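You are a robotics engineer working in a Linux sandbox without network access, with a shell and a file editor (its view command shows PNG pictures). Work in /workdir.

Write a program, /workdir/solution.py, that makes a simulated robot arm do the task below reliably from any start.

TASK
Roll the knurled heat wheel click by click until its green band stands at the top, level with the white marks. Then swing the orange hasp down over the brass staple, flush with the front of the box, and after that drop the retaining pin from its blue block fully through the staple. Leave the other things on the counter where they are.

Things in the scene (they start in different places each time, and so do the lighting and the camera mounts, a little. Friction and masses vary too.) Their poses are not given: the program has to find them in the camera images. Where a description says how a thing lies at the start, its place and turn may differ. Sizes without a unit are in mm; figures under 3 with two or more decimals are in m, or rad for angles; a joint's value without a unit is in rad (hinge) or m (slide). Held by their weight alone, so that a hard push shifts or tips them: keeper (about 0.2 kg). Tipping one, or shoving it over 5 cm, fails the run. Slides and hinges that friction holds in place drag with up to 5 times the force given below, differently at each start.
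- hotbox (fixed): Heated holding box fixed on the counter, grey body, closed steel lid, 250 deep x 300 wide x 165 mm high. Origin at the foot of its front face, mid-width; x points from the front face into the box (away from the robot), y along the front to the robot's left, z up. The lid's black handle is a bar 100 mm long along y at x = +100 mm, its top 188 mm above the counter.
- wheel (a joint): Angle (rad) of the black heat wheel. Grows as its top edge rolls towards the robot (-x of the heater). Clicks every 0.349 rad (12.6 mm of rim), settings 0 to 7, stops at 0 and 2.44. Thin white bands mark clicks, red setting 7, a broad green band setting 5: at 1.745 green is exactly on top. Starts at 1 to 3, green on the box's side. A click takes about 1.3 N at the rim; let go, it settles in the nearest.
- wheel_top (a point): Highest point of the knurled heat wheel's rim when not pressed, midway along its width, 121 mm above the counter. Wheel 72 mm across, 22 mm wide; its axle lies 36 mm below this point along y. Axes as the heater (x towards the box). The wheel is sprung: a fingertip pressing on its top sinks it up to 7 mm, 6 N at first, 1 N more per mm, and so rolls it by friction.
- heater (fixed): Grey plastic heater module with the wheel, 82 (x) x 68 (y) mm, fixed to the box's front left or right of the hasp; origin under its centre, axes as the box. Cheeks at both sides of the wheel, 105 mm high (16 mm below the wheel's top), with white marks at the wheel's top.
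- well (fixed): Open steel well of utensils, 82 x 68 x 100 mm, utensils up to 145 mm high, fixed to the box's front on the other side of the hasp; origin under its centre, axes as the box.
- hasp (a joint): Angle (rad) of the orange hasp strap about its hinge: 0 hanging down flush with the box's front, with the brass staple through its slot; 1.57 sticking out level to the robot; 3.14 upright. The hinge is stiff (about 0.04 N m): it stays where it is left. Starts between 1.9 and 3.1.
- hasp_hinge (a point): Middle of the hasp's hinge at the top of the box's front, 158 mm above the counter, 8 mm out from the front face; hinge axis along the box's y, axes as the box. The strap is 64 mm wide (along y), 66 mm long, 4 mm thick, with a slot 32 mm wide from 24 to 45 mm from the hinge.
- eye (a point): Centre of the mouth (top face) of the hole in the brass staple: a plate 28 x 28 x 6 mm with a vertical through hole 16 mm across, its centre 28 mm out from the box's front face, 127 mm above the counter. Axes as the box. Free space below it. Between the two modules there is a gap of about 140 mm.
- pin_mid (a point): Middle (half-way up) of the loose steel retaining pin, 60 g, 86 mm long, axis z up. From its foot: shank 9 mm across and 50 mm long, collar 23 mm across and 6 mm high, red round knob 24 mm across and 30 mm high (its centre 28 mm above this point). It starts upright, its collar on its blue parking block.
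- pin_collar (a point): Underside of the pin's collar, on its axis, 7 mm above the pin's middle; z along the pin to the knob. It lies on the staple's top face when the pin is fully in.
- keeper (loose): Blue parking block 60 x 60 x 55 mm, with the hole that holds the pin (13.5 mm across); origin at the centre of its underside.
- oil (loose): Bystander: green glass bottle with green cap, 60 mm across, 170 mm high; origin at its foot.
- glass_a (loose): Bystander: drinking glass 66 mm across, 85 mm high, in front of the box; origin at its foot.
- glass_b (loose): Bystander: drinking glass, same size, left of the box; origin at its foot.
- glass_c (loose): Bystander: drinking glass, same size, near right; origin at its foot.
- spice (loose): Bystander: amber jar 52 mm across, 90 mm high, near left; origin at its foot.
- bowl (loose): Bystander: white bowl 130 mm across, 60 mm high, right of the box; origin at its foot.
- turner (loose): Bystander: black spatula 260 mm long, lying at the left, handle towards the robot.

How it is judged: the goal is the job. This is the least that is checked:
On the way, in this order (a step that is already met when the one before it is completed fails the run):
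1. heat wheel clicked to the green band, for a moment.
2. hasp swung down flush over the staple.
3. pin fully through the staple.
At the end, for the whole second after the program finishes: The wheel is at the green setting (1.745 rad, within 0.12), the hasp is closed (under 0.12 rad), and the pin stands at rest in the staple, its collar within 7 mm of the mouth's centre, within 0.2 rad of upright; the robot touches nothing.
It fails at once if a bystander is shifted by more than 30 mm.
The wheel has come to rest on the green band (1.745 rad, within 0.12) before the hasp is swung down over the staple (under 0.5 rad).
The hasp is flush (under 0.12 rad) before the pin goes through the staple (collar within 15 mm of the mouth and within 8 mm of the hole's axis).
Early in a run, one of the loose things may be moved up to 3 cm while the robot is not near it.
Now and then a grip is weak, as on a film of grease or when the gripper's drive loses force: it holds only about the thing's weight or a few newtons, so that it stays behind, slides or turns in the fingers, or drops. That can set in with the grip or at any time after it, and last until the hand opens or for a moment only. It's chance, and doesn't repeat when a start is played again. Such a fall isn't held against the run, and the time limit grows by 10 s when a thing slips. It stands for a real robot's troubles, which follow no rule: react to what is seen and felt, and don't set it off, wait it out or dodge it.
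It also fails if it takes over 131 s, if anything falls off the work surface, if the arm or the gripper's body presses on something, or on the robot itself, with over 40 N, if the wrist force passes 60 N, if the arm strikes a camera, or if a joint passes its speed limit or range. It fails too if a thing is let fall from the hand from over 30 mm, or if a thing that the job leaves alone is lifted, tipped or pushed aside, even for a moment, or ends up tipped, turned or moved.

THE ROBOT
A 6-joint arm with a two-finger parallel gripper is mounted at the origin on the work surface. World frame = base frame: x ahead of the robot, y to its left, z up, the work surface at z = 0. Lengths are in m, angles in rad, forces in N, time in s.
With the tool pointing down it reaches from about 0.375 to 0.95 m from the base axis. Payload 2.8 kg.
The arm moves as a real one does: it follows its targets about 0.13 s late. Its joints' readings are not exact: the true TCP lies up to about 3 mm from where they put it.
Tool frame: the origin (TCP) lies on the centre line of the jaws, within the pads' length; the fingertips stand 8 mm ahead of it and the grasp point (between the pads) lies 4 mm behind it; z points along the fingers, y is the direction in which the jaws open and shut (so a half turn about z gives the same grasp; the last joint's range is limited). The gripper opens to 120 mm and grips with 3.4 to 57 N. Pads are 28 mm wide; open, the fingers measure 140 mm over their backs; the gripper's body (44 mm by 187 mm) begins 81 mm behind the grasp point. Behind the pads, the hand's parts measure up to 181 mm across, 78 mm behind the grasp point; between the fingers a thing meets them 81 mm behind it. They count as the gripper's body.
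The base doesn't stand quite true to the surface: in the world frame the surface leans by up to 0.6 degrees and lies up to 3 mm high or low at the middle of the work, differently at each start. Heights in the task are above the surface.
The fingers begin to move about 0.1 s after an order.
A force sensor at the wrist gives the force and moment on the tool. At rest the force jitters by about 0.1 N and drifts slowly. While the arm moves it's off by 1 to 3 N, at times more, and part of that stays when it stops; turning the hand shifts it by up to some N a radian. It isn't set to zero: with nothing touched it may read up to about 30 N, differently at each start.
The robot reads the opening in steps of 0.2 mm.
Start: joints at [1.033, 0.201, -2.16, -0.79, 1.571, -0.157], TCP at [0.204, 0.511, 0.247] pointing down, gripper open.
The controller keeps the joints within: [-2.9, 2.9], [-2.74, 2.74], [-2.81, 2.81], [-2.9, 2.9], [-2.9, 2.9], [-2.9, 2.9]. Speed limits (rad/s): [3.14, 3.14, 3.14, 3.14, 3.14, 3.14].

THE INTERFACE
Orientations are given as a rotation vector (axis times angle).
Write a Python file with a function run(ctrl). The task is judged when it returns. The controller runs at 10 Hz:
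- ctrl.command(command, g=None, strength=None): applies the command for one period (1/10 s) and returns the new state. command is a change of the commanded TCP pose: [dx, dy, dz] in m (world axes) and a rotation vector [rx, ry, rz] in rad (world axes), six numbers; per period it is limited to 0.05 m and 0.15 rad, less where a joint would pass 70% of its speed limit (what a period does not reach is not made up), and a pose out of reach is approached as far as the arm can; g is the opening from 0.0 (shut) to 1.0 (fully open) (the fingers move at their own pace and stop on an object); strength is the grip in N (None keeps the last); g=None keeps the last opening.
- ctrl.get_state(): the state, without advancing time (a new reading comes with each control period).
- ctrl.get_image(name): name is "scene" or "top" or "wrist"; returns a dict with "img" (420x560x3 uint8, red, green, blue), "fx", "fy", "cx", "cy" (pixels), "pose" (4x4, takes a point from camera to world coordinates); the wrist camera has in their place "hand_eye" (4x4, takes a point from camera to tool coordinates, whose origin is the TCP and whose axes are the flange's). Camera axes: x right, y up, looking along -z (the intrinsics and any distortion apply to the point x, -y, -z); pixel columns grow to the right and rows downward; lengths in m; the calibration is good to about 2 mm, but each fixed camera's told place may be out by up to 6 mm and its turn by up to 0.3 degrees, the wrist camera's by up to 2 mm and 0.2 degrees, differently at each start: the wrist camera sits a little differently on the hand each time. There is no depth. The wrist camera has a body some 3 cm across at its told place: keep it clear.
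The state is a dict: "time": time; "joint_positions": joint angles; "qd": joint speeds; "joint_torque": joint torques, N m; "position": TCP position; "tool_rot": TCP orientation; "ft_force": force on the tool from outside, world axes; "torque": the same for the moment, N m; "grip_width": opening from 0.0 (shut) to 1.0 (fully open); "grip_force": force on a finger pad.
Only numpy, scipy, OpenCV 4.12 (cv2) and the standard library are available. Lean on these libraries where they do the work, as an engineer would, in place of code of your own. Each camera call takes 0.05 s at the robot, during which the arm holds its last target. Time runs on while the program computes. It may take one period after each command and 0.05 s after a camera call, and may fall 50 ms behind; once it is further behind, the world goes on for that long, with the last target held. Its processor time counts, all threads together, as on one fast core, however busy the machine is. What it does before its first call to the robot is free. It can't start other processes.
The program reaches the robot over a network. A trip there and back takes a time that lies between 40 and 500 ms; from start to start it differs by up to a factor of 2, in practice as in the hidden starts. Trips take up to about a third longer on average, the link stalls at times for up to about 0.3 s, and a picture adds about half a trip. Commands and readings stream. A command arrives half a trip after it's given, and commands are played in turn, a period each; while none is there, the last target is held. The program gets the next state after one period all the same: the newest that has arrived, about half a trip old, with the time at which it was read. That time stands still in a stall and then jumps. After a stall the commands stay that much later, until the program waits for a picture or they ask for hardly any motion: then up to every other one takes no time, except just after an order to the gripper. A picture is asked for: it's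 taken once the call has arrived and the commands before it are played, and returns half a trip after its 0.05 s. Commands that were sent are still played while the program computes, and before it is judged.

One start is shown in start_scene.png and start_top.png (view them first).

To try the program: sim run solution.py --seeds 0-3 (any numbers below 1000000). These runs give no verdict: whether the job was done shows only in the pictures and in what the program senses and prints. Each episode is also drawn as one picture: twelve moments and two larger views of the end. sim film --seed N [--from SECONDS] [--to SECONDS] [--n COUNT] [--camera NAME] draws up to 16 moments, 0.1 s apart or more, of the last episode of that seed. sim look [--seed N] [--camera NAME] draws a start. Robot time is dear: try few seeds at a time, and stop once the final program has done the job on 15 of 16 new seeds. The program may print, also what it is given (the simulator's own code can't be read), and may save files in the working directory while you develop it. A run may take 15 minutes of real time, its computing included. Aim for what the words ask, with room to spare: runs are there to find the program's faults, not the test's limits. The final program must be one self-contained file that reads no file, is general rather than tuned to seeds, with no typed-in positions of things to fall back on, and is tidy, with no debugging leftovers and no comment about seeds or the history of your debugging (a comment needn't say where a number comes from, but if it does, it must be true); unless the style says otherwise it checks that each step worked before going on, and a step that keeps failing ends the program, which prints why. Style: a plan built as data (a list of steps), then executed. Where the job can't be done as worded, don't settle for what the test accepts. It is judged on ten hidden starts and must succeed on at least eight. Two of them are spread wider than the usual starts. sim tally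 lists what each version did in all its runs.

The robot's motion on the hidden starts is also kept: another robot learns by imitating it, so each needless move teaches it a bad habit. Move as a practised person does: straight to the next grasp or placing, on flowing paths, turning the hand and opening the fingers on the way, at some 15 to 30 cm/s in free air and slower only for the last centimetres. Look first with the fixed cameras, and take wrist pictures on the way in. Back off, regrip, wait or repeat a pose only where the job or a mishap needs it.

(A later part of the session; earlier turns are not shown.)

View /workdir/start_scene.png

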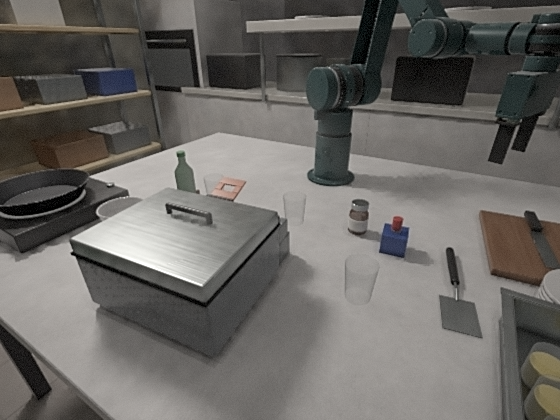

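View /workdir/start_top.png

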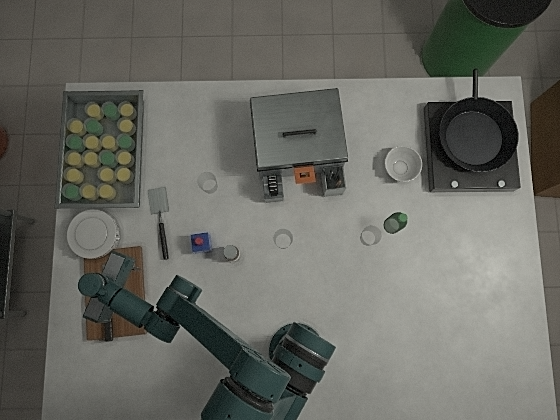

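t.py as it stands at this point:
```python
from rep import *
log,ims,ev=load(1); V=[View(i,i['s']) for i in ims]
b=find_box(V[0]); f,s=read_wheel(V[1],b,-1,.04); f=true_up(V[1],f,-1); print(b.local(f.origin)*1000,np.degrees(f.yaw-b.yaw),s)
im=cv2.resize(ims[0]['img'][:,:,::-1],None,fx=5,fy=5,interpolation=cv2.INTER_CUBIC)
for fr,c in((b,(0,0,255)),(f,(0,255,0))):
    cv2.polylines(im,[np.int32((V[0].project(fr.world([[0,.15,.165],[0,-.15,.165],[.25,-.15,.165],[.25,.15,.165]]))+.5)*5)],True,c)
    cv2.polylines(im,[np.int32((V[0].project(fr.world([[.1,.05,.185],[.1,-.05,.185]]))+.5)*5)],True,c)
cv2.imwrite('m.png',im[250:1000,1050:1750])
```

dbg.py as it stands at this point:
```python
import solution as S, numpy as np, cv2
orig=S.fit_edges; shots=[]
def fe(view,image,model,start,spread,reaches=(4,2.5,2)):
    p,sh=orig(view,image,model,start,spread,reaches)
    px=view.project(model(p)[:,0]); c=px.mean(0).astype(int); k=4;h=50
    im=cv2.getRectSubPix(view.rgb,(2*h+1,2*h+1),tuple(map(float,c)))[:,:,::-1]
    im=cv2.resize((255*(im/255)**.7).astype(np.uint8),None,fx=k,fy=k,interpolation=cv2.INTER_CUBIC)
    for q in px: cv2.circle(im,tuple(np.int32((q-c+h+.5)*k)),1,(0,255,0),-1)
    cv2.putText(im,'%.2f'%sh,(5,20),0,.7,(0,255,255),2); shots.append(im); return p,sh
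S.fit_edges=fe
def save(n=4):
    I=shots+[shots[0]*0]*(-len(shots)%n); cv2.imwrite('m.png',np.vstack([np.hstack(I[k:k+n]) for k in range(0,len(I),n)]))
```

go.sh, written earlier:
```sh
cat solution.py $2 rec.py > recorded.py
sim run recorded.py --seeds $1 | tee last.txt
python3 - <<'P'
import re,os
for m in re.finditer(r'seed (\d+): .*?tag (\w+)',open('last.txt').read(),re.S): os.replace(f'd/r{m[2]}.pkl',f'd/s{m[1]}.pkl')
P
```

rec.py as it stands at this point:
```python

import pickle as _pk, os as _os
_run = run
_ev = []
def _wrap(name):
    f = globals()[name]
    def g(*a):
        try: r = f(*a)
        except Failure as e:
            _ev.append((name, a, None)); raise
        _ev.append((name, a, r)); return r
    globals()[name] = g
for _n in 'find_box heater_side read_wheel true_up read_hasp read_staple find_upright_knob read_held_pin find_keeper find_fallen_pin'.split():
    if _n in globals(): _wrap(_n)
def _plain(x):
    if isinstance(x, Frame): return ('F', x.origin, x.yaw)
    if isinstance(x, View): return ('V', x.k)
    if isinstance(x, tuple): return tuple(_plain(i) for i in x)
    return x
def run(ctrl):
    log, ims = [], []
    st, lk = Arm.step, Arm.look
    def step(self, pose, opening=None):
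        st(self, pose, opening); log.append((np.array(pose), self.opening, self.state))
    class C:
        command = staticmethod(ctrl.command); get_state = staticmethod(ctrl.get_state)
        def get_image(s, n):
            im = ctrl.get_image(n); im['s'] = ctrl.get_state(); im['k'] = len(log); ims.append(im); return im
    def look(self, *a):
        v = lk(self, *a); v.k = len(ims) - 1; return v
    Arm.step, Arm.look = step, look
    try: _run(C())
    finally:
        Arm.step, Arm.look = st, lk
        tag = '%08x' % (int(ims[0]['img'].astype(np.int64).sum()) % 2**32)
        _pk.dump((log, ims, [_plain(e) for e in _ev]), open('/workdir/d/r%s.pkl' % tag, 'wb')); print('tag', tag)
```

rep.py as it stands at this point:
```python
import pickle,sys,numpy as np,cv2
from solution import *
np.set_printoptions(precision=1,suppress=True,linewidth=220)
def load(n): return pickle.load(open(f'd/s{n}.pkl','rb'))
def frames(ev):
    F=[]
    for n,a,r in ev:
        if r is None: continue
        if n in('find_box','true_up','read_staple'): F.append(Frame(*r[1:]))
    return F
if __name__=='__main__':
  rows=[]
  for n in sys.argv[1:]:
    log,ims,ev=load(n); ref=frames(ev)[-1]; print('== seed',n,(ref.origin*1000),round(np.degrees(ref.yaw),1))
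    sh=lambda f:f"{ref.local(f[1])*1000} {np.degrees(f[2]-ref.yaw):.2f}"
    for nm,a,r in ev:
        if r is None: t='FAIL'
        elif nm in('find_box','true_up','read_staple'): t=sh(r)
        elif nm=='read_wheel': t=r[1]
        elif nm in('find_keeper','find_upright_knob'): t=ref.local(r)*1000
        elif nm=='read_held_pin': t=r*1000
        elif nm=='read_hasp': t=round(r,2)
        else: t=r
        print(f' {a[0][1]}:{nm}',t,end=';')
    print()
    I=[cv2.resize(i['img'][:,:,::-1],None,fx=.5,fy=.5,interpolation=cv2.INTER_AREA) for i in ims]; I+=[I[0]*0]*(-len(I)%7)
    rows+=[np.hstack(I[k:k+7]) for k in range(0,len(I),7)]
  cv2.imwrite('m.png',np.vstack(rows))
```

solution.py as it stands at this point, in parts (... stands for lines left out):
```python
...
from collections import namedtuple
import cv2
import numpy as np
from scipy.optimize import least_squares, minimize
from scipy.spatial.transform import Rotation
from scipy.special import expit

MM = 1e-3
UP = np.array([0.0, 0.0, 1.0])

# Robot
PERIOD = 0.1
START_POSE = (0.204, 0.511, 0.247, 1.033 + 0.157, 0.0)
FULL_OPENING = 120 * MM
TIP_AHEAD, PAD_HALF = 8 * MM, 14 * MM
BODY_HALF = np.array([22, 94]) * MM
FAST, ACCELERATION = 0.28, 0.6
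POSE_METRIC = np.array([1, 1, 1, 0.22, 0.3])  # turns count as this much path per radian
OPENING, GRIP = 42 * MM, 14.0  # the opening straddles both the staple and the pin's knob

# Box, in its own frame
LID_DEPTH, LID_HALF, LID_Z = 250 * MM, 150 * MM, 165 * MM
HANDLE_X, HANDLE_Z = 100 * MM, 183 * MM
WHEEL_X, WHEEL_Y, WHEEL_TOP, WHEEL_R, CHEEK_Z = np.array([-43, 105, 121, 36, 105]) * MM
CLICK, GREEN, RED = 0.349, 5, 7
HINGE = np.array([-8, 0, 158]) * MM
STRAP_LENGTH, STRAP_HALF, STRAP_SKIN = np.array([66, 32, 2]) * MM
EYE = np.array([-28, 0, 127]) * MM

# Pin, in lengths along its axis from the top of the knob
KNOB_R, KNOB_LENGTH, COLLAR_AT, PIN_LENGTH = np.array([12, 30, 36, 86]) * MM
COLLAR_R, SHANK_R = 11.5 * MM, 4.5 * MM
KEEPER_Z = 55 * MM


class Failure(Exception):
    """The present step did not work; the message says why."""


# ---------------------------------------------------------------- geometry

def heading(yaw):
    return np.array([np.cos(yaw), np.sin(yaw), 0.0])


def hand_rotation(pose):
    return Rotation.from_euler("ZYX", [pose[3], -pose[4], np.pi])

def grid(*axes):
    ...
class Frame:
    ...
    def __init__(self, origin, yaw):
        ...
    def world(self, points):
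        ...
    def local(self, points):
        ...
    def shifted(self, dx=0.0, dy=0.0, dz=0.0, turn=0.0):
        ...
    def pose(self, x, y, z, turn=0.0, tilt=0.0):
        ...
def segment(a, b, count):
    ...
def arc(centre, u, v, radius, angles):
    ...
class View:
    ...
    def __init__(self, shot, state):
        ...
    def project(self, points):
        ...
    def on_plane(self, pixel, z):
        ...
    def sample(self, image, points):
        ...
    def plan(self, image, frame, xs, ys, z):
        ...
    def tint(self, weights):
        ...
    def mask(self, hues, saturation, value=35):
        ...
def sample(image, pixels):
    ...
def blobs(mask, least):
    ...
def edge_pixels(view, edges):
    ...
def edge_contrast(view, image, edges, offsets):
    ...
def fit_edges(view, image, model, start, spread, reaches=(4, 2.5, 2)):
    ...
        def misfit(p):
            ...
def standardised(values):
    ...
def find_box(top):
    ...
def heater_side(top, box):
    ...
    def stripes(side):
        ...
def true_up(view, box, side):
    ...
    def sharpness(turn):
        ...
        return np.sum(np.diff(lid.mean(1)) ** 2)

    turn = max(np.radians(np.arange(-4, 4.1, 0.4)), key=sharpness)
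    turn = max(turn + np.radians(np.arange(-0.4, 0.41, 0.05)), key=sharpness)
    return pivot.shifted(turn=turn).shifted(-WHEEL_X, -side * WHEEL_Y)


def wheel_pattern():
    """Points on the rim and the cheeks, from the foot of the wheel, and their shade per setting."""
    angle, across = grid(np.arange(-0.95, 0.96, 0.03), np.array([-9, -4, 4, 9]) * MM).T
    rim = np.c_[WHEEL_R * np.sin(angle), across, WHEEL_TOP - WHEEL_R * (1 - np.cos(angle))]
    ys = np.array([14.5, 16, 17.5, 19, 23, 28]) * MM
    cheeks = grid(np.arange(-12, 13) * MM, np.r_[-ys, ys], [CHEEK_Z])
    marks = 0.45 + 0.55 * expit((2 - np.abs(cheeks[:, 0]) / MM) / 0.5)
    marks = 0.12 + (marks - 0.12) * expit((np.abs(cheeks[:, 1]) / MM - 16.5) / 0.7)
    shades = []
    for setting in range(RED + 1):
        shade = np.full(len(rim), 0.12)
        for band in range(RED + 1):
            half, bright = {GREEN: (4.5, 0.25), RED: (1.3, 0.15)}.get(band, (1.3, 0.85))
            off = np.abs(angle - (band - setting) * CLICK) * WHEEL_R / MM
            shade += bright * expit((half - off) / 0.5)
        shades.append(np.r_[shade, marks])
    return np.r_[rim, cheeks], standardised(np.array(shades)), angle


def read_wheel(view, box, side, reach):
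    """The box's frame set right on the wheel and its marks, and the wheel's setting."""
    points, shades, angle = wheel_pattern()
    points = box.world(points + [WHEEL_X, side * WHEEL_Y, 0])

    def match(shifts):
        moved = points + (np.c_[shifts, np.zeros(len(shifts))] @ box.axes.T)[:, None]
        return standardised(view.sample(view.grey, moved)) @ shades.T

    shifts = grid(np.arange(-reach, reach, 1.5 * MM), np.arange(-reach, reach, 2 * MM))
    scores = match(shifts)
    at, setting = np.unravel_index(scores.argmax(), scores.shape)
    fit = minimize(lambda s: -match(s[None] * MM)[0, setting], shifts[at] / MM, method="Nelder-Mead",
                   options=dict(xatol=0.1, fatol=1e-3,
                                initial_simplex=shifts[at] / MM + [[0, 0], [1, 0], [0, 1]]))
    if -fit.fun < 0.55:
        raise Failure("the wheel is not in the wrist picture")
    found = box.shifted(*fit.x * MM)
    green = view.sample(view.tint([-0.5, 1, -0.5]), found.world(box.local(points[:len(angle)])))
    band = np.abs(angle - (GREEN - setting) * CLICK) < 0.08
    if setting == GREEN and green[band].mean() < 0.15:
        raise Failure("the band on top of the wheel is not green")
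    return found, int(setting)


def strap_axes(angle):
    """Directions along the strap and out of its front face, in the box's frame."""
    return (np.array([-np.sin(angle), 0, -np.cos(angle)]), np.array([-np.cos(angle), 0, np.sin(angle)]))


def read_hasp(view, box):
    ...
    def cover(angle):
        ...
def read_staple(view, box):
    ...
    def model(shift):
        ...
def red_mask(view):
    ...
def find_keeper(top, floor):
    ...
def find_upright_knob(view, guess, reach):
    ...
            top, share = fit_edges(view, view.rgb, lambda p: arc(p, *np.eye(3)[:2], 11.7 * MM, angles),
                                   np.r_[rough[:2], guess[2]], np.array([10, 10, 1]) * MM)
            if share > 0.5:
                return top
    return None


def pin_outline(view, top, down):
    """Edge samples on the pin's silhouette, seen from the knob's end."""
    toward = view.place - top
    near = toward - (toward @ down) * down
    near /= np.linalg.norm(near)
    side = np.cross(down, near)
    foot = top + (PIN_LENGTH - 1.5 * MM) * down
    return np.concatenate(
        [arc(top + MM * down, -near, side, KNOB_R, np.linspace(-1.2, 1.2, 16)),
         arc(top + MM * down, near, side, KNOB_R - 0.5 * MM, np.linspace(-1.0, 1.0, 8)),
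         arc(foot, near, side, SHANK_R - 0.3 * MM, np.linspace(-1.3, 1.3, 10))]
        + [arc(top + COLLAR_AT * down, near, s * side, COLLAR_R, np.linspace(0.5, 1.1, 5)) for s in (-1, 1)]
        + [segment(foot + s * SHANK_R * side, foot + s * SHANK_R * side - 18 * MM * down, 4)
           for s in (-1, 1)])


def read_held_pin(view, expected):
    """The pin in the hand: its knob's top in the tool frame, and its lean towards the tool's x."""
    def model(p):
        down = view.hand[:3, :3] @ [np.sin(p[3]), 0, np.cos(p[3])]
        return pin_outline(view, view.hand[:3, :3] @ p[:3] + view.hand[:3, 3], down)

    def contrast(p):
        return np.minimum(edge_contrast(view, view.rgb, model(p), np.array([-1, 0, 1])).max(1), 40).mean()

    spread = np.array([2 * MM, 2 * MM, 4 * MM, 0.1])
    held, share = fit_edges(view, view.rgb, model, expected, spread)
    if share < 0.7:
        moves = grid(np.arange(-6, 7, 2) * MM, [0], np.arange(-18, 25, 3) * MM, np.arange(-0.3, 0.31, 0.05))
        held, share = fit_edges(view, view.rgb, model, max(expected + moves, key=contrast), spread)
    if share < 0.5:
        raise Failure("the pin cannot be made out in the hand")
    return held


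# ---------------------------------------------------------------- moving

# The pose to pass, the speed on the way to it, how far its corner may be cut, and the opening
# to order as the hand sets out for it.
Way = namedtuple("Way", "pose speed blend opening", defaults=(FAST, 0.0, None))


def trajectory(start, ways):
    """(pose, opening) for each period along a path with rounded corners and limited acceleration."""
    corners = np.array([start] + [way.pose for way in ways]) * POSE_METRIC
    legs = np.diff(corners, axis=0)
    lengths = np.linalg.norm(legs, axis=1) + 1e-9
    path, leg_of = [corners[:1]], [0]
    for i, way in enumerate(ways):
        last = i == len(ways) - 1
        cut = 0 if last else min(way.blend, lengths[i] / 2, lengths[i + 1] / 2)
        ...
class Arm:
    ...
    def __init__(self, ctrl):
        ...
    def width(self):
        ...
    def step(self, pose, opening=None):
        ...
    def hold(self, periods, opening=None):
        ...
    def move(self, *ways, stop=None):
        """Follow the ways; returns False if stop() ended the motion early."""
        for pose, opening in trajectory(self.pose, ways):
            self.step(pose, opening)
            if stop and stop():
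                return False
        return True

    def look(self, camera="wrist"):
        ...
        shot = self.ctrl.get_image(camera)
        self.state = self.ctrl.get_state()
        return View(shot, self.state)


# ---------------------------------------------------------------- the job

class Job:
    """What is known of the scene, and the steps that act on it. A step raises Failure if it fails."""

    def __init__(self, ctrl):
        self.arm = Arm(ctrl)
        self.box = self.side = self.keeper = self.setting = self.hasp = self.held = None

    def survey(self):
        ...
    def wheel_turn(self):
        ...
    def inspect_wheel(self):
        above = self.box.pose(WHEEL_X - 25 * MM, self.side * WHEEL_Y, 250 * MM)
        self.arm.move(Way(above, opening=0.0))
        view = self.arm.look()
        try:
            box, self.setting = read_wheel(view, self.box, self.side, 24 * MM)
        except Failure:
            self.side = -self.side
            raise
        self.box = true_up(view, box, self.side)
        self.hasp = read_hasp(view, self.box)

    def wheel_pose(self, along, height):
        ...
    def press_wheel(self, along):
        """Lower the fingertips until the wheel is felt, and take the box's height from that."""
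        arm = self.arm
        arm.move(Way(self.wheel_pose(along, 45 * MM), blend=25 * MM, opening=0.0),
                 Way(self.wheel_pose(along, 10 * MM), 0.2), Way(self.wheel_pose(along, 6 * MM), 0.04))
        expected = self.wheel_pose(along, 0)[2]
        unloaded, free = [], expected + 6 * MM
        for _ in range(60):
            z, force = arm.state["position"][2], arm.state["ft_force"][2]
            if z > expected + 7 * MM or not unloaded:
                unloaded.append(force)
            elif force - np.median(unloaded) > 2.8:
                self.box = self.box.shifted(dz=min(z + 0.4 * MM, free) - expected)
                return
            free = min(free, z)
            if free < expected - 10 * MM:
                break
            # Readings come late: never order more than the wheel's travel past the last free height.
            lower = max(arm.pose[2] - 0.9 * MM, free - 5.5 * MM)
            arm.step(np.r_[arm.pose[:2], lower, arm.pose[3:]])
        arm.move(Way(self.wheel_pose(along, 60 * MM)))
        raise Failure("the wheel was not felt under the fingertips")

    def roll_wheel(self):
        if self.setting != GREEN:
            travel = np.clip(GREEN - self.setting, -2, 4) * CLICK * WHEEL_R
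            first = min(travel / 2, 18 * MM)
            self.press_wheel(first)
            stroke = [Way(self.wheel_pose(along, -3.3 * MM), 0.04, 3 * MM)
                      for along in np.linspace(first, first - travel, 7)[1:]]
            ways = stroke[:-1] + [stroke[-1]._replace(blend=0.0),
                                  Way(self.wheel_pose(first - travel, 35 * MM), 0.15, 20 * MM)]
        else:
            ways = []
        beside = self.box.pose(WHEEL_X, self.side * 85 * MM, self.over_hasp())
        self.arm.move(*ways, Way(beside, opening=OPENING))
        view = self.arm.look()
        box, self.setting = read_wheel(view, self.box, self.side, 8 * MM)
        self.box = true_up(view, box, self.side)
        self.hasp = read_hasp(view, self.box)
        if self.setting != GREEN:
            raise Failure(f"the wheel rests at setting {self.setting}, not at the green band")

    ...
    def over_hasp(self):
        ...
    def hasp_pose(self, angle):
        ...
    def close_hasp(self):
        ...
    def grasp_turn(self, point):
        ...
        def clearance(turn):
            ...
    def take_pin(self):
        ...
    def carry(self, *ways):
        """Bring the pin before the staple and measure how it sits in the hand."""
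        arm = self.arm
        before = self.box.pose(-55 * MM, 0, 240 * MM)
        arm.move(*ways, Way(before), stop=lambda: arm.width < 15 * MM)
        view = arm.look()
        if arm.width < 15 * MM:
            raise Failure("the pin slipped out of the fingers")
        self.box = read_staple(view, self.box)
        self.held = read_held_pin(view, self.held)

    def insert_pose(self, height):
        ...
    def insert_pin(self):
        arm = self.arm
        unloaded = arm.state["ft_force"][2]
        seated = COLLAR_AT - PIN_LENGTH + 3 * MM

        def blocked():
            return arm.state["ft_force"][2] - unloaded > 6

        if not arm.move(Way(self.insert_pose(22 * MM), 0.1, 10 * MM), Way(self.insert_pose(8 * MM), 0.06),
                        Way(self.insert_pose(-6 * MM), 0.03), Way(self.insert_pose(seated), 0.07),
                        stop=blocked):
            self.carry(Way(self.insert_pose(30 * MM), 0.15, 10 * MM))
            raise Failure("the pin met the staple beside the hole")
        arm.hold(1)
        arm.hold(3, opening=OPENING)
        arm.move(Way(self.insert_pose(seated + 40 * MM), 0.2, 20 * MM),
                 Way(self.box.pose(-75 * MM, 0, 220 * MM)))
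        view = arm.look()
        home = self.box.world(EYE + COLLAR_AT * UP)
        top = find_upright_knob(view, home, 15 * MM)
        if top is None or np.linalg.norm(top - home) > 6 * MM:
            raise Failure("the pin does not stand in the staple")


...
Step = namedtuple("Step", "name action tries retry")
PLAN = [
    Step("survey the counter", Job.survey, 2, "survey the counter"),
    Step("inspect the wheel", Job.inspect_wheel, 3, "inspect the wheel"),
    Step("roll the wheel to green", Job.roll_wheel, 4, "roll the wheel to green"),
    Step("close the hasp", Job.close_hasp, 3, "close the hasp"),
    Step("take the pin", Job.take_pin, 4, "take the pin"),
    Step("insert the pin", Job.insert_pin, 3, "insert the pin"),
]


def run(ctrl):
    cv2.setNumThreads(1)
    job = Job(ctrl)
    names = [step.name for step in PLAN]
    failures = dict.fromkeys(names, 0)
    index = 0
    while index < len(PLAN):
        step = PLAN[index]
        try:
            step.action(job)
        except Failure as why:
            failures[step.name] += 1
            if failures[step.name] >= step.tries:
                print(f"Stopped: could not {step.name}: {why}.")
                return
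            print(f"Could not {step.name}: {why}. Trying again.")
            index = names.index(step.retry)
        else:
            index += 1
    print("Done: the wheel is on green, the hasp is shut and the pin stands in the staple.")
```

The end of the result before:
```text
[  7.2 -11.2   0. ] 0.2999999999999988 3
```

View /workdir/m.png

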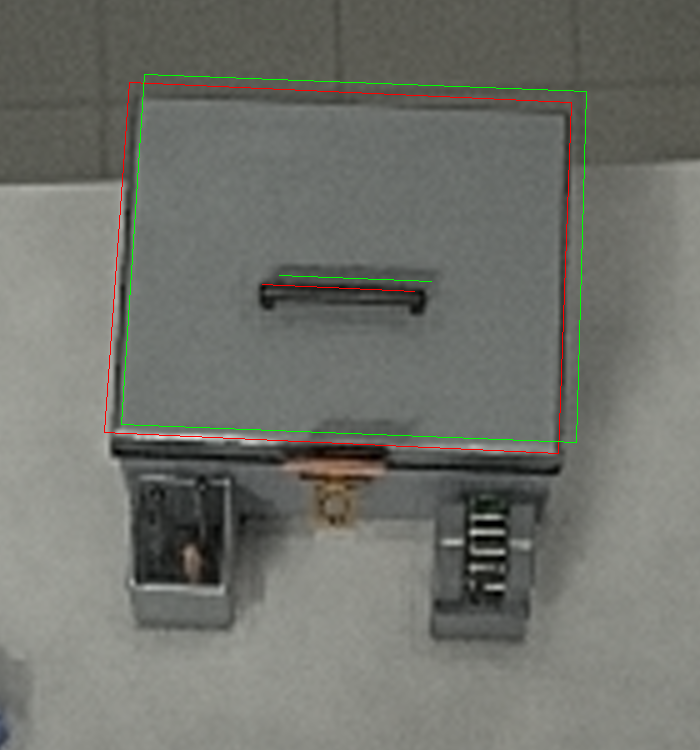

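```bash
cd /workdir; python3 - <<'E'
s=open('solution.py').read()
a=s.index('def wheel_pattern'); b=s.index('def strap_axes')
s=s[:a]+'''def wheel_pattern():
    """Points on the rim and on the cheeks, with the shades and the green they show at each setting."""
    angle, across = grid(np.arange(-0.95, 0.96, 0.03), np.array([-8, 0, 8]) * MM).T
    rim = np.c_[WHEEL_R * np.sin(angle), across, WHEEL_TOP - WHEEL_R * (1 - np.cos(angle))]
    turned = np.arange(RED + 1)[:, None]

    def band(number, half_mm):
        return expit((half_mm - np.abs(angle - (number - turned) * CLICK) * WHEEL_R / MM) / 0.6)

    green = band(GREEN, 3.8)
    bands = 0.3 * green + sum(band(number, 1.3) for number in range(RED) if number != GREEN)
    ys = np.array([14.5, 16, 17.5, 19, 22, 25, 28])
    x, y = grid(np.arange(-10, 11), np.r_[-ys, ys]).T
    marks = (0.4 + 0.6 * expit((2 - np.abs(x)) / 0.6)) * expit((np.abs(y) - 16.5) / 0.7)
    return rim, standardised(bands), green, np.c_[x * MM, y * MM, np.full(len(x), CHEEK_Z)], standardised(marks)


def read_wheel(view, box, side, reach):
    """The box's frame set right on the wheel and its marks, and the wheel's setting."""
    rim, bands, green, cheeks, marks = wheel_pattern()
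    rim, cheeks = (box.world(points + [WHEEL_X, side * WHEEL_Y, 0]) for points in (rim, cheeks))
    greenness = view.tint([-0.5, 1, -0.5])

    def match(shifts):
        """How well each shift (in mm) and each setting explain the picture."""
        moves = (shifts * MM @ box.axes[:, :2].T)[:, None]
        seen_green = np.clip(view.sample(greenness, rim + moves) / 0.2, 0, 1)
        green_error = (seen_green ** 2).sum(1)[:, None] - 2 * seen_green @ green.T + (green ** 2).sum(1)
        return (standardised(view.sample(view.grey, rim + moves)) @ bands.T - 0.02 * green_error
                + (standardised(view.sample(view.grey, cheeks + moves)) @ marks)[:, None])

    shifts = grid(np.arange(-reach, reach, MM), np.arange(-reach, reach, 2 * MM)) / MM
    rough = shifts[match(shifts).max(1).argmax()]
    fit = minimize(lambda shift: -match(shift[None]).max(), rough, method="Nelder-Mead",
                   options=dict(xatol=0.1, fatol=1e-3, initial_simplex=rough + [[0, 0], [1, 0], [0, 1]]))
    if -fit.fun < 1.1:
        raise Failure("the wheel is not in the wrist picture")
    return box.shifted(*fit.x * MM), int(match(fit.x[None]).argmax())


'''+s[b:]
open('solution.py','w').write(s)
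E
cat > t.py <<'E'
from rep import *
import solution as S,glob,re,time
np.set_printoptions(precision=2)
om=S.minimize
def mm(f,*a,**k):
    r=om(f,*a,**k); match=f.__closure__[0].cell_contents; sc=match(r.x[None])[0]; o=np.sort(sc); print('  best %.2f margin %.2f'%(o[-1],o[-1]-o[-2]),r.x,end=' '); return r
S.minimize=mm
for n in sorted(int(re.search(r'\d+',f)[0]) for f in glob.glob('d/s*.pkl')):
    log,ims,ev=load(n)
    for nm,a,r in ev:
        if nm=='read_wheel':
            print(n,a[0],end='');t=time.time()
            try: print(read_wheel(View(ims[a[0][1]],ims[a[0][1]]['s']),Frame(*a[1][1:]),*a[2:])[1],'%.2fs'%(time.time()-t))
            except Failure as e: print(e)
E
cp t.py twheel.py; python3 t.py
```

```text
1 ('V', 1)  best 1.59 margin 0.30 [  7.72 -11.39] 3 1.32s
1 ('V', 2)  best 0.58 margin 0.21 [-20.22   2.06] the wheel is not in the wrist picture
1 ('V', 3)  best 1.58 margin 0.30 [  7.61 -11.4 ] 3 0.08s
2 ('V', 1)  best 1.72 margin 0.10 [-7.25 -5.29] 1 0.10s
2 ('V', 2)  best 1.59 margin 0.67 [-1.68  0.32] 5 0.02s
3 ('V', 1)  best 1.75 margin 0.16 [-5.14  1.3 ] 2 0.09s
3 ('V', 2)  best 1.60 margin 0.64 [0.83 0.27] 5 0.02s
```

```bash
cd /workdir; python3 - <<'E'
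s=open('solution.py').read()
a=s.index('def read_held_pin'); b=s.index('# ---------------------------------------------------------------- moving')
s=s[:a]+'''def read_held_pin(view, expected):
    """The pin in the hand: its knob's top in the tool frame, and its lean towards the tool's x.

    One picture hardly tells a shift across the fingers from one along them, so the pin is taken to
    have slid along its axis and swung about its knob, as gravity would make it.
    """
    def held(p):
        slide, sideways, lean = p
        before, after = (np.array([np.sin(a), 0, np.cos(a)]) for a in (expected[3], expected[3] + lean))
        middle = expected[:3] + (KNOB_LENGTH / 2 + slide) * before + [0, sideways, 0]
        return middle - KNOB_LENGTH / 2 * after, after

    def model(p):
        top, down = held(p)
        return pin_outline(view, view.hand[:3, :3] @ top + view.hand[:3, 3], view.hand[:3, :3] @ down)

    def contrast(p):
        return np.minimum(edge_contrast(view, view.rgb, model(p), np.array([-1, 0, 1])).max(1), 40).mean()

    spread = np.array([5 * MM, 2 * MM, 0.1])
    change, share = fit_edges(view, view.rgb, model, np.zeros(3), spread)
    if share < 0.65:
        changes = grid(np.arange(-21, 25, 3) * MM, [change[1]], np.arange(-0.4, 0.41, 0.04))
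        change, share = fit_edges(view, view.rgb, model, max(changes, key=contrast), spread)
    if share < 0.45:
        raise Failure("the pin cannot be made out in the hand")
    return np.r_[held(change)[0], expected[3] + change[2]]


'''+s[b:]
s=s.replace("Way(self.wheel_pose(along, 45 * MM), blend=25 * MM, opening=0.0),","Way(self.wheel_pose(min(along, 8 * MM), 45 * MM), blend=25 * MM, opening=0.0),")
s=s.replace("-3.3 * MM","-3 * MM").replace("min(travel / 2, 18 * MM)","min(travel / 2, 17 * MM)")
s=s.replace("before = self.box.pose(-55 * MM, 0, 240 * MM)","before = self.box.pose(-44 * MM, 0, 243 * MM)")
s=s.replace("Way(self.insert_pose(22 * MM), 0.1, 10 * MM), Way(self.insert_pose(8 * MM), 0.06)","Way(self.insert_pose(26 * MM), 0.07, 8 * MM), Way(self.insert_pose(8 * MM), 0.06)")
open('solution.py','w').write(s)
E
cat > theld.py <<'E'
from rep import *
import dbg
for n in sys.argv[1:]:
    log,ims,ev=load(n)
    for nm,a,r in ev:
        if nm=='read_held_pin':
            try: print(n,read_held_pin(View(ims[a[0][1]],ims[a[0][1]]['s']),a[1])*1000)
            except Failure as e: print(e)
dbg.save()
E
python3 theld.py 2 3
cat > drop.py <<'E'

def _t(job):
    job.box = job.box
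    arm=job.arm
    def carry(*ways):
        tr=trajectory(arm.pose,list(ways)+[Way(job.box.pose(-44*MM,0,243*MM))])
        k=int(len(tr)*.55)
        for i,(p,o) in enumerate(tr[:k+6]): arm.step(p,0.030 if i>=k else o)
        for i in range(4): arm.look('top'); arm.hold(5)
        arm.look(); arm.look('scene')
    job.carry=carry
    job.arm.move(Way(job.box.pose(-150*MM,0,240*MM)))
    job.take_pin()
PLAN[:]=[PLAN[0],Step('x',_t,1,'x')]
E
bash go.sh 2-4 drop.py;  python3 - <<'E'
from rep import *
rows=[]
for n in (2,3,4):
    log,ims,ev=load(n)
    I=[i['img'][:,:,::-1] for i in ims]
    rows.append(np.hstack([cv2.resize(I[k][120:330,200:480],None,fx=2,fy=2,interpolation=cv2.INTER_CUBIC) for k in (2,5)]+[I[6]]))
cv2.imwrite('m2.png',np.vstack(rows))
E
```

View /workdir/m2.png

```text
2 [  5.3  -0.3 -17.  -19. ]
3 [  5.1  -0.4 -15.4  -3.5]
seed 2: ran (17.26 s, 0.17 s of it while the program computed)
  peaks (forces smoothed over 0.04 s; joint_speed as a share of its limit): {'wrist_N': 2.12, 'joint_speed': 0.21}
  printed:
    Done: the wheel is on green, the hasp is shut and the pin stands in the staple.
    tag 042b68cb
seed 3: ran (17.3 s, 0.23 s of it while the program computed)
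  peaks (forces smoothed over 0.04 s; joint_speed as a share of its limit): {'wrist_N': 2.12, 'joint_speed': 0.25}
  printed:
    Done: the wheel is on green, the hasp is shut and the pin stands in the staple.
    tag 045febfc
seed 4: ran (15.1 s, 0.43 s of it while the program computed)
  peaks (forces smoothed over 0.04 s; joint_speed as a share of its limit): {'wrist_N': 1.63, 'joint_speed': 0.24}
  printed:
    Done: the wheel is on green, the hasp is shut and the pin stands in the staple.
    tag 046af2bc
seed 2 drawn, picture: /workdir/pics/film_10_2.png
seed 3 drawn, picture: /workdir/pics/film_10_3.png
seed 4 drawn, picture: /workdir/pics/film_10_4.png
3 run
```

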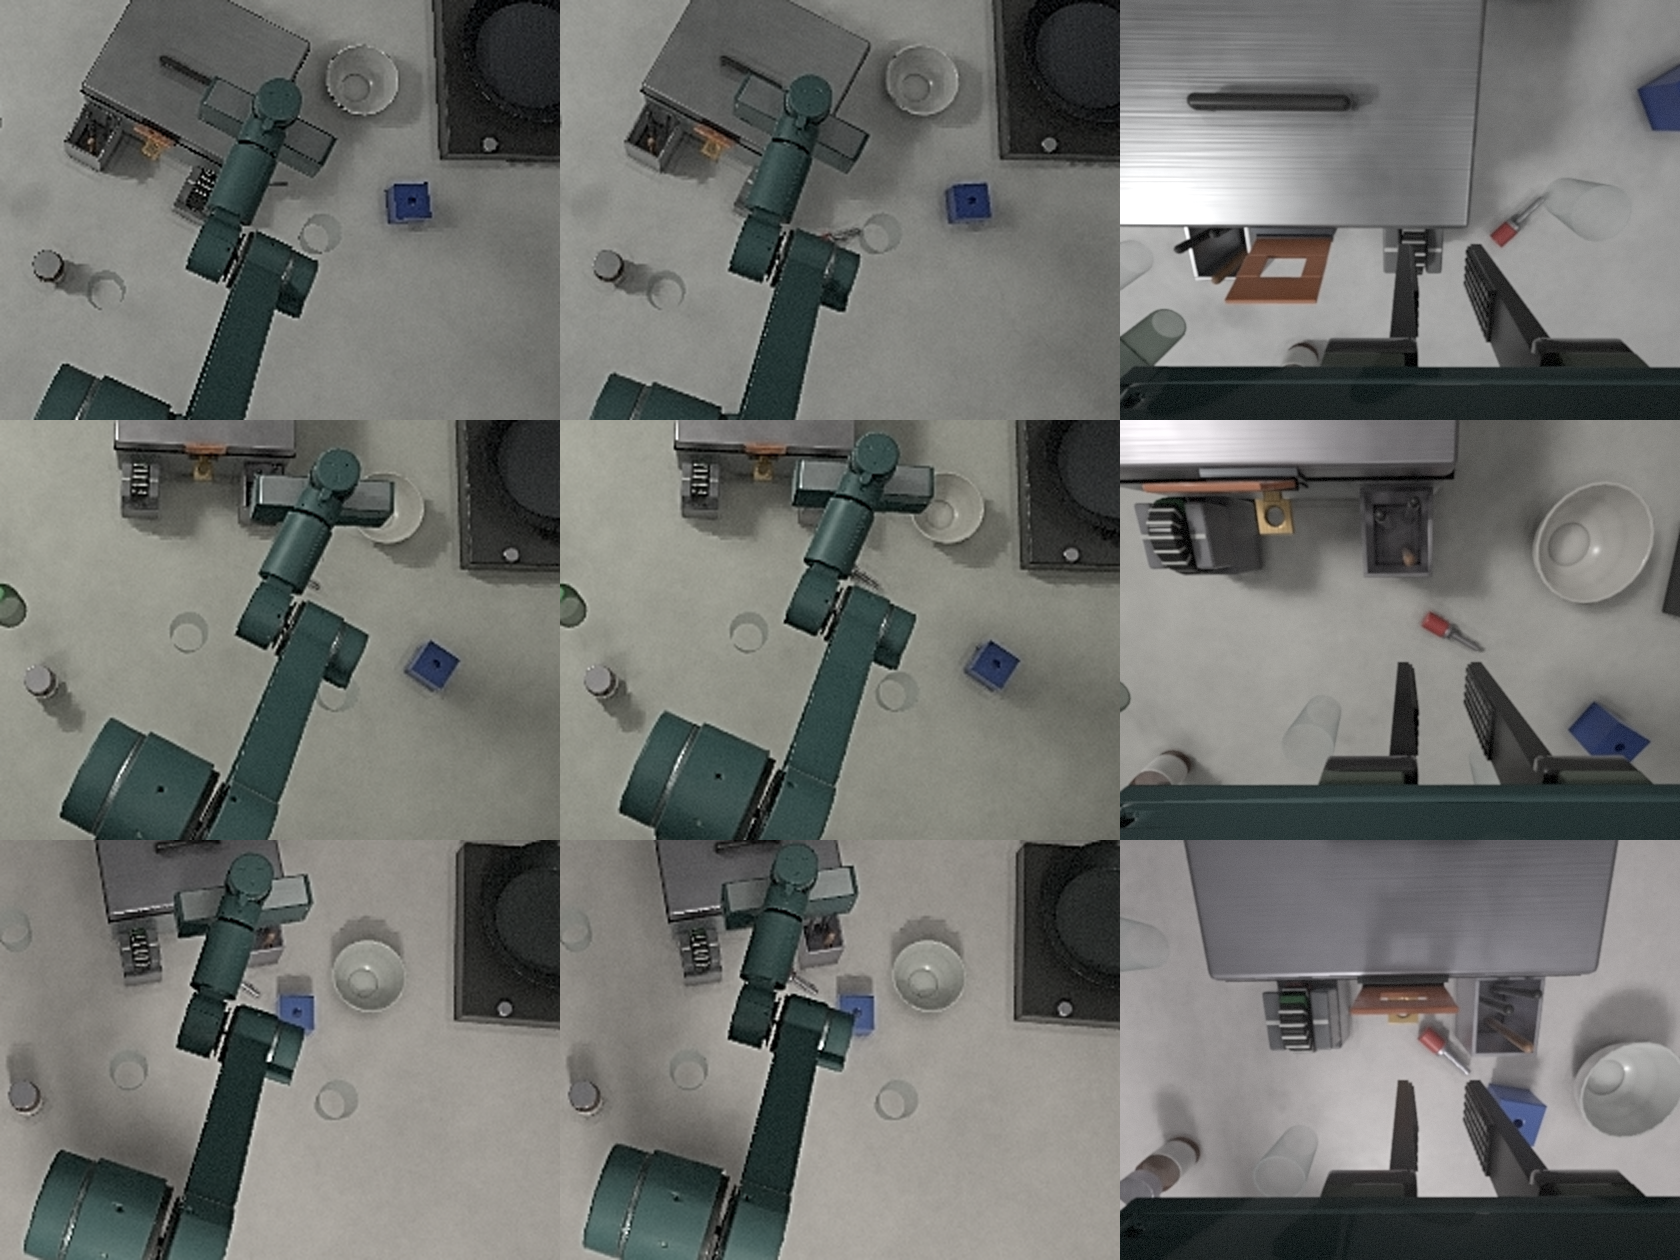

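```bash
cd /workdir; mkdir -p d/drop; mv d/s2.pkl d/s3.pkl d/s4.pkl d/drop/; python3 - <<'E'
s=open('solution.py').read()
s=s.replace('''def pin_outline(view''','''def find_lying_pin(view, floor):
    """A frame on the middle of the knob, x towards the foot, if the pin lies on the counter."""
    sides = [((-13, 12), (19, 12), 8), ((-13, -12), (19, -12), 8), ((-15, -9), (-15, 9), 4),
             ((26, 4.5), (68, 4.5), 10), ((26, -4.5), (68, -4.5), 10)]
    edges = np.concatenate([segment(np.r_[a, 0] * MM, np.r_[b, 0] * MM, count) for a, b, count in sides])

    def model(p):
        frame = Frame([p[0], p[1], floor + KNOB_R], p[2])
        return np.stack([frame.world(edges[:, 0]), edges[:, 1] @ frame.axes.T], 1)

    def contrast(p):
        return np.minimum(edge_contrast(view, view.rgb, model(p), np.arange(-2, 3)).max(1), 50).mean()

    for pixel, area in blobs(red_mask(view), 25):
        middle = view.on_plane(pixel, floor + KNOB_R)
        scale = view.focal[0] / ((middle - view.place) @ view.axes[:, 2])
        if 0.4 < area / scale ** 2 / (2 * KNOB_R * KNOB_LENGTH) < 2.2:
            rough = max(grid(middle[:1], middle[1:2], np.radians(np.arange(0, 360, 4))), key=contrast)
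            p, share = fit_edges(view, view.rgb, model, rough, np.array([3 * MM, 3 * MM, 0.1]), (2.5, 2))
            if share > 0.45:
                return Frame([p[0], p[1], floor + KNOB_R], p[2])
    return None


def pin_outline(view''')
s=s.replace('''            self.step(pose, opening)
            if stop and stop():
                return False
''','''            stride = pose - self.pose
            self.step(pose, opening)
            if stop and stop():
                speed = np.linalg.norm(stride * POSE_METRIC) / PERIOD
                for slower in np.arange(speed - 0.08, 0, -0.08):
                    self.step(self.pose + stride * slower / speed)
                return False
''')
a=s.index('    # The pin\n'); b=s.index('def run(ctrl)')
s=s[:a]+'''    # The pin

    def clearance(self, hand, blocks):
        """Distance in plan between the hand's body and blocks (low corner, high corner) of the box."""
        body = grid(*[np.linspace(-half, half, 21) for half in BODY_HALF], [0])
        xy = self.box.local(hand.world(body))[:, :2]
        return min(np.linalg.norm(xy - np.clip(xy, *block), axis=1).min() for block in blocks)

    def over_keeper(self, point):
        """A frame at a point over the block, turned from the box's heading only to clear the box."""
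        frames = [Frame(point, self.box.yaw + turn) for turn in sorted(np.radians(np.arange(-90, 91, 10)), key=abs)]
        return max(frames, key=lambda frame: min(self.clearance(frame, [LID_BLOCK]), 25 * MM))

    def spot_pin(self, view):
        """Note where the pin is, if this picture shows it."""
        floor = self.box.origin[2]
        top = find_upright_knob(view, np.r_[self.keeper[:2], floor + KEEPER_Z + COLLAR_AT], 45 * MM)
        if top is not None:
            self.keeper = top - COLLAR_AT * UP
            self.pin = Pin("parked", self.over_keeper(top))
        elif self.pin_is_home(view):
            self.pin = Pin("home", None)
        else:
            frame = find_lying_pin(view, floor)
            self.pin = frame and Pin("lying", frame)
        return self.pin

    def pin_is_home(self, view):
        home = self.box.world(EYE + COLLAR_AT * UP)
        top = find_upright_knob(view, home, 15 * MM)
        return top is not None and np.linalg.norm(top - home) < 7 * MM

    def find_pin(self):
        """Look where the pin should be; if it was lost, also along the way it was carried."""
        floor = self.box.origin[2]
        keeper = self.over_keeper(np.r_[self.keeper[:2], floor]).pose(-25 * MM, 0, 192 * MM)
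        midway = self.box.local((self.keeper + self.box.world(EYE)) / 2)
        places = [keeper, self.box.pose(midway[0] - 120 * MM, midway[1], 300 * MM),
                  self.box.pose(-150 * MM, 0, 300 * MM)]
        if self.lost_at is not None and np.linalg.norm(self.lost_at[:2] - self.keeper[:2]) > 15 * MM:
            x, y, _ = self.box.local(self.lost_at)
            places.insert(0, self.box.pose(x - 80 * MM, y, 260 * MM))
        for place in places:
            self.arm.move(Way(place, opening=OPENING))
            if self.spot_pin(self.arm.look()):
                return
        raise Failure("the pin is nowhere to be seen")

    def fetch_pin(self):
        if self.pin.state == "parked":
            self.take_parked_pin(self.pin.frame)
        elif self.pin.state == "lying":
            self.take_lying_pin(self.pin.frame)

    def take_parked_pin(self, top):
        arm = self.arm
        # The knob is held forward of the pads' middle, so that the fingers will clear the hinge.
        self.held = np.array([5 * MM, 0, -16 * MM, 0])
        x, z = -self.held[0], self.held[2]
        arm.move(Way(top.pose(x, 0, 35 * MM), 0.2, 25 * MM), Way(top.pose(x, 0, z + 12 * MM), 0.15),
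                 Way(top.pose(x, 0, z), 0.06))
        arm.hold(1)
        arm.hold(4, opening=0.0)
        self.carry(Way(top.pose(x, 0, z + 55 * MM), 0.14), Way(top.pose(x, 0, 165 * MM), blend=50 * MM))

    def over_lying_pin(self, knob):
        """The hand's frame for a lying pin, as nearly in line with it as the box and the wrist allow."""
        bearing = np.arctan2(knob.origin[1], knob.origin[0]) - np.arcsin(
            ARM_OFFSET / np.linalg.norm(knob.origin[:2]))
        for askew in sorted(np.radians(np.arange(-180, 180, 4)), key=abs):
            wrist = (knob.yaw + askew - bearing + np.pi) % (2 * np.pi) - np.pi
            hand = Frame(knob.origin, bearing + wrist).shifted(-8 * MM * np.cos(askew))
            if (abs(wrist) < 2.8 and abs(np.cos(askew)) > 0.45
                    and self.clearance(hand, [LID_BLOCK, *MODULE_BLOCKS]) > 7 * MM):
                return hand, askew
        raise Failure("the pin lies where the hand cannot get at it")

    def take_lying_pin(self, knob):
        arm = self.arm
        self.lost_at = knob.origin
        hand, _ = self.over_lying_pin(knob)
        arm.move(Way(hand.pose(-20 * MM, 0, 190 * MM)))
        knob = find_lying_pin(arm.look(), self.box.origin[2]) or knob
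        hand, askew = self.over_lying_pin(knob)
        unloaded = arm.state["ft_force"][2]
        if not arm.move(Way(hand.pose(0, 0, 150 * MM), 0.15, 20 * MM), Way(hand.pose(0, 0, 25 * MM), 0.1),
                        Way(hand.pose(0, 0, 1 * MM), 0.04),
                        stop=lambda: arm.state["ft_force"][2] - unloaded > 6):
            arm.move(Way(hand.pose(0, 0, 190 * MM)))
            raise Failure("something is in the way over the pin")
        arm.hold(1)
        arm.hold(4, opening=0.0)
        if abs(askew) > 0.2:
            self.lay_in_the_open(hand, askew)
        # The shank goes under the staple's front edge, which swings it down as the hand rises round it.
        self.held = np.array([4 * MM, 0, -11 * MM, 0])
        swing = [Way(self.swing_pose(angle), 0.06, 5 * MM) for angle in np.linspace(-0.15, 1.6, 9)]
        before = swing[0].pose - np.r_[40 * MM * heading(self.box.yaw), 0, 0]
        self.carry(Way(hand.pose(0, 0, 190 * MM), 0.2, 30 * MM),
                   Way(np.r_[before[:2], hand.origin[2] + 190 * MM, before[3:]], blend=30 * MM),
                   Way(before, 0.15, 10 * MM), *swing[:-1], swing[-1]._replace(blend=0.0),
                   Way(self.box.pose(-62 * MM, 0, 185 * MM), 0.1, 8 * MM))

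    def lay_in_the_open(self, hand, askew):
        """Draw a pin that could only be gripped askew away from the box, to grip it anew."""
        local = self.box.local(hand.origin)
        away = local[:2] - np.clip(local[:2], *FRONT_BLOCK)
        away = self.box.axes @ np.r_[80 * MM * away / np.linalg.norm(away), 0]
        spot = Frame(hand.origin + away, hand.yaw)
        self.arm.move(Way(hand.pose(0, 0, 8 * MM), 0.05, 3 * MM), Way(spot.pose(0, 0, 8 * MM), 0.1, 3 * MM),
                      Way(spot.pose(0, 0, 2 * MM), 0.04))
        self.arm.hold(4, opening=OPENING)
        self.arm.move(Way(spot.pose(0, 0, 190 * MM)))
        self.lost_at = spot.origin
        raise Failure("the pin could only be gripped askew and had to be moved")

    def swing_pose(self, angle):
        """The held pin, this far down from level, with its shank against the staple's lower front edge."""
        down, front = np.array([np.cos(angle), 0, -np.sin(angle)]), np.array([np.sin(angle), 0, np.cos(angle)])
        pivot = EYE - [14 * MM, 0, 6 * MM] - 48 * MM * down - SHANK_R * front
        return self.box.pose(*pivot - [self.held[0], 0, 0])

    def check_grip(self):
        """True while the pin is between the fingers; otherwise notes where it was lost."""
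        if self.arm.width < 15 * MM:
            return False
        self.lost_at = self.arm.state["position"]
        return True

    def carry(self, *ways):
        """Bring the pin before the staple and measure how it sits in the hand."""
        before = self.box.pose(-44 * MM, 0, 243 * MM)
        if self.arm.move(*ways, Way(before), stop=lambda: not self.check_grip()):
            view = self.arm.look()
            if self.check_grip():
                self.box = read_staple(view, self.box)
                self.held = read_held_pin(view, self.held)
                return
        if self.arm.pose[2] < before[2] - 60 * MM:
            self.arm.move(Way(np.r_[self.arm.pose[:2], before[2] - 50 * MM, self.arm.pose[3:]]))
        raise Failure("the pin slipped out of the fingers")

    def insert_pose(self, height):
        """The hand's pose with the pin aimed at the staple's mouth, its foot at a height over it."""
        lean = self.held[3]
        pose = self.box.pose(*EYE, tilt=np.clip(-lean, -0.04, 0.3))
        mouth = self.held[:3] + (PIN_LENGTH + height) * np.array([np.sin(lean), 0, np.cos(lean)])
        pose[:3] -= hand_rotation(pose).apply(mouth)
        return pose

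    def lower_pin(self):
        """Lower the pin until its collar is just over the staple; False if something stops it."""
        arm = self.arm
        unloaded = arm.state["ft_force"][2]
        arm.move(Way(self.insert_pose(26 * MM), 0.07, 8 * MM), Way(self.insert_pose(8 * MM), 0.06),
                 Way(self.insert_pose(-6 * MM), 0.03), Way(self.insert_pose(RELEASE_HEIGHT), 0.07),
                 stop=lambda: arm.state["ft_force"][2] - unloaded > 6)
        return arm.state["ft_force"][2] - unloaded <= 6

    def insert_pin(self):
        if self.pin.state == "home":
            return
        arm = self.arm
        for _ in range(3):
            if self.lower_pin():
                break
            self.carry(Way(self.insert_pose(25 * MM), 0.15, 10 * MM))
        else:
            raise GiveUp("the pin keeps meeting the staple beside the hole")
        arm.hold(1)
        arm.hold(3, opening=OPENING)
        arm.move(Way(self.insert_pose(RELEASE_HEIGHT + 40 * MM), 0.2, 20 * MM),
                 Way(self.box.pose(-75 * MM, 0, 220 * MM)))
        if not self.pin_is_home(arm.look()):
            self.lost_at = self.box.world(EYE)
            raise Failure("the pin does not stand in the staple")


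# A step that fails sends the plan back to the step named by `retry`; it may fail `tries` times.
Step = namedtuple("Step", "name action tries retry")

PLAN = [
    Step("survey the counter", Job.survey, 2, "survey the counter"),
    Step("inspect the wheel", Job.inspect_wheel, 3, "inspect the wheel"),
    Step("roll the wheel to green", Job.roll_wheel, 4, "roll the wheel to green"),
    Step("close the hasp", Job.close_hasp, 3, "close the hasp"),
    Step("find the pin", Job.find_pin, 1, "find the pin"),
    Step("fetch the pin", Job.fetch_pin, 5, "find the pin"),
    Step("insert the pin", Job.insert_pin, 3, "find the pin"),
]


'''+s[b:]
s=s.replace('''

# ---------------------------------------------------------------- geometry''','''

class GiveUp(Failure):
    """A failure that trying again will not mend."""


# ---------------------------------------------------------------- geometry''')
s=s.replace('raise Failure("the pin lies where','raise GiveUp("the pin lies where')
s=s.replace("if failures[step.name] >= step.tries:","if isinstance(why, GiveUp) or failures[step.name] >= step.tries:")
s=s.replace('''EYE = np.array([-28, 0, 127]) * MM
''','''EYE = np.array([-28, 0, 127]) * MM
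LID_BLOCK = np.array([[-14, -152], [252, 152]]) * MM  # outlines in plan: low and high corner
MODULE_BLOCKS = np.array([[[-85, -140], [0, -70]], [[-85, 70], [0, 140]], [[-42, -14], [0, 14]]]) * MM
FRONT_BLOCK = np.array([[-85, -152], [252, 152]]) * MM
''')
s=s.replace("KEEPER_Z = 55 * MM\n","KEEPER_Z = 55 * MM\nRELEASE_HEIGHT = COLLAR_AT - PIN_LENGTH + 3 * MM  # of the foot over the staple's mouth\n")
s=s.replace("FULL_OPENING = 120 * MM\n","ARM_OFFSET = 86 * MM  # of the hand, to the side of the base's axis\nFULL_OPENING = 120 * MM\n")
s=s.replace('''class Job:''','''Pin = namedtuple("Pin", "state frame")  # "parked" on its block, "lying" on the counter or "home"


class Job:''')
s=s.replace("self.box = self.side = self.keeper = self.setting = self.hasp = self.held = None","self.box = self.side = self.setting = self.hasp = None\n        self.keeper = self.pin = self.held = self.lost_at = None")
open('solution.py','w').write(s)
E
sed -i 's/find_fallen_pin/find_lying_pin/' rec.py
sed -i "s/elif nm=='read_held_pin'/elif nm=='find_lying_pin': t=sh(r)\n        elif nm=='read_held_pin'/" rep.py
cat > t.py <<'E'
from rep import *
import dbg
for n in (2,3,4):
    log,ims,ev=pickle.load(open(f'd/drop/s{n}.pkl','rb')); box=frames(ev)[0]
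    for k in (1,6,5):
        f=find_lying_pin(View(ims[k],ims[k]['s']),0)
        print(n,k,f and (box.local(f.origin)*1000,np.degrees(f.yaw-box.yaw)))
        if f and k==6:
            j=Job.__new__(Job); j.box=box
            try: print(j.over_lying_pin(f)[1])
            except Failure as e: print(e)
dbg.save()
E
python3 t.py
```

View /workdir/m.png

```text
2 1 None
2 6 (array([ -69.5, -238.1,   12. ]), np.float64(318.537672216824))
0.0
2 5 None
3 1 None
3 6 (array([-157.1, -154.9,   12. ]), np.float64(238.92338213858037))
0.0
3 5 None
4 1 None
4 6 None
4 5 None
```

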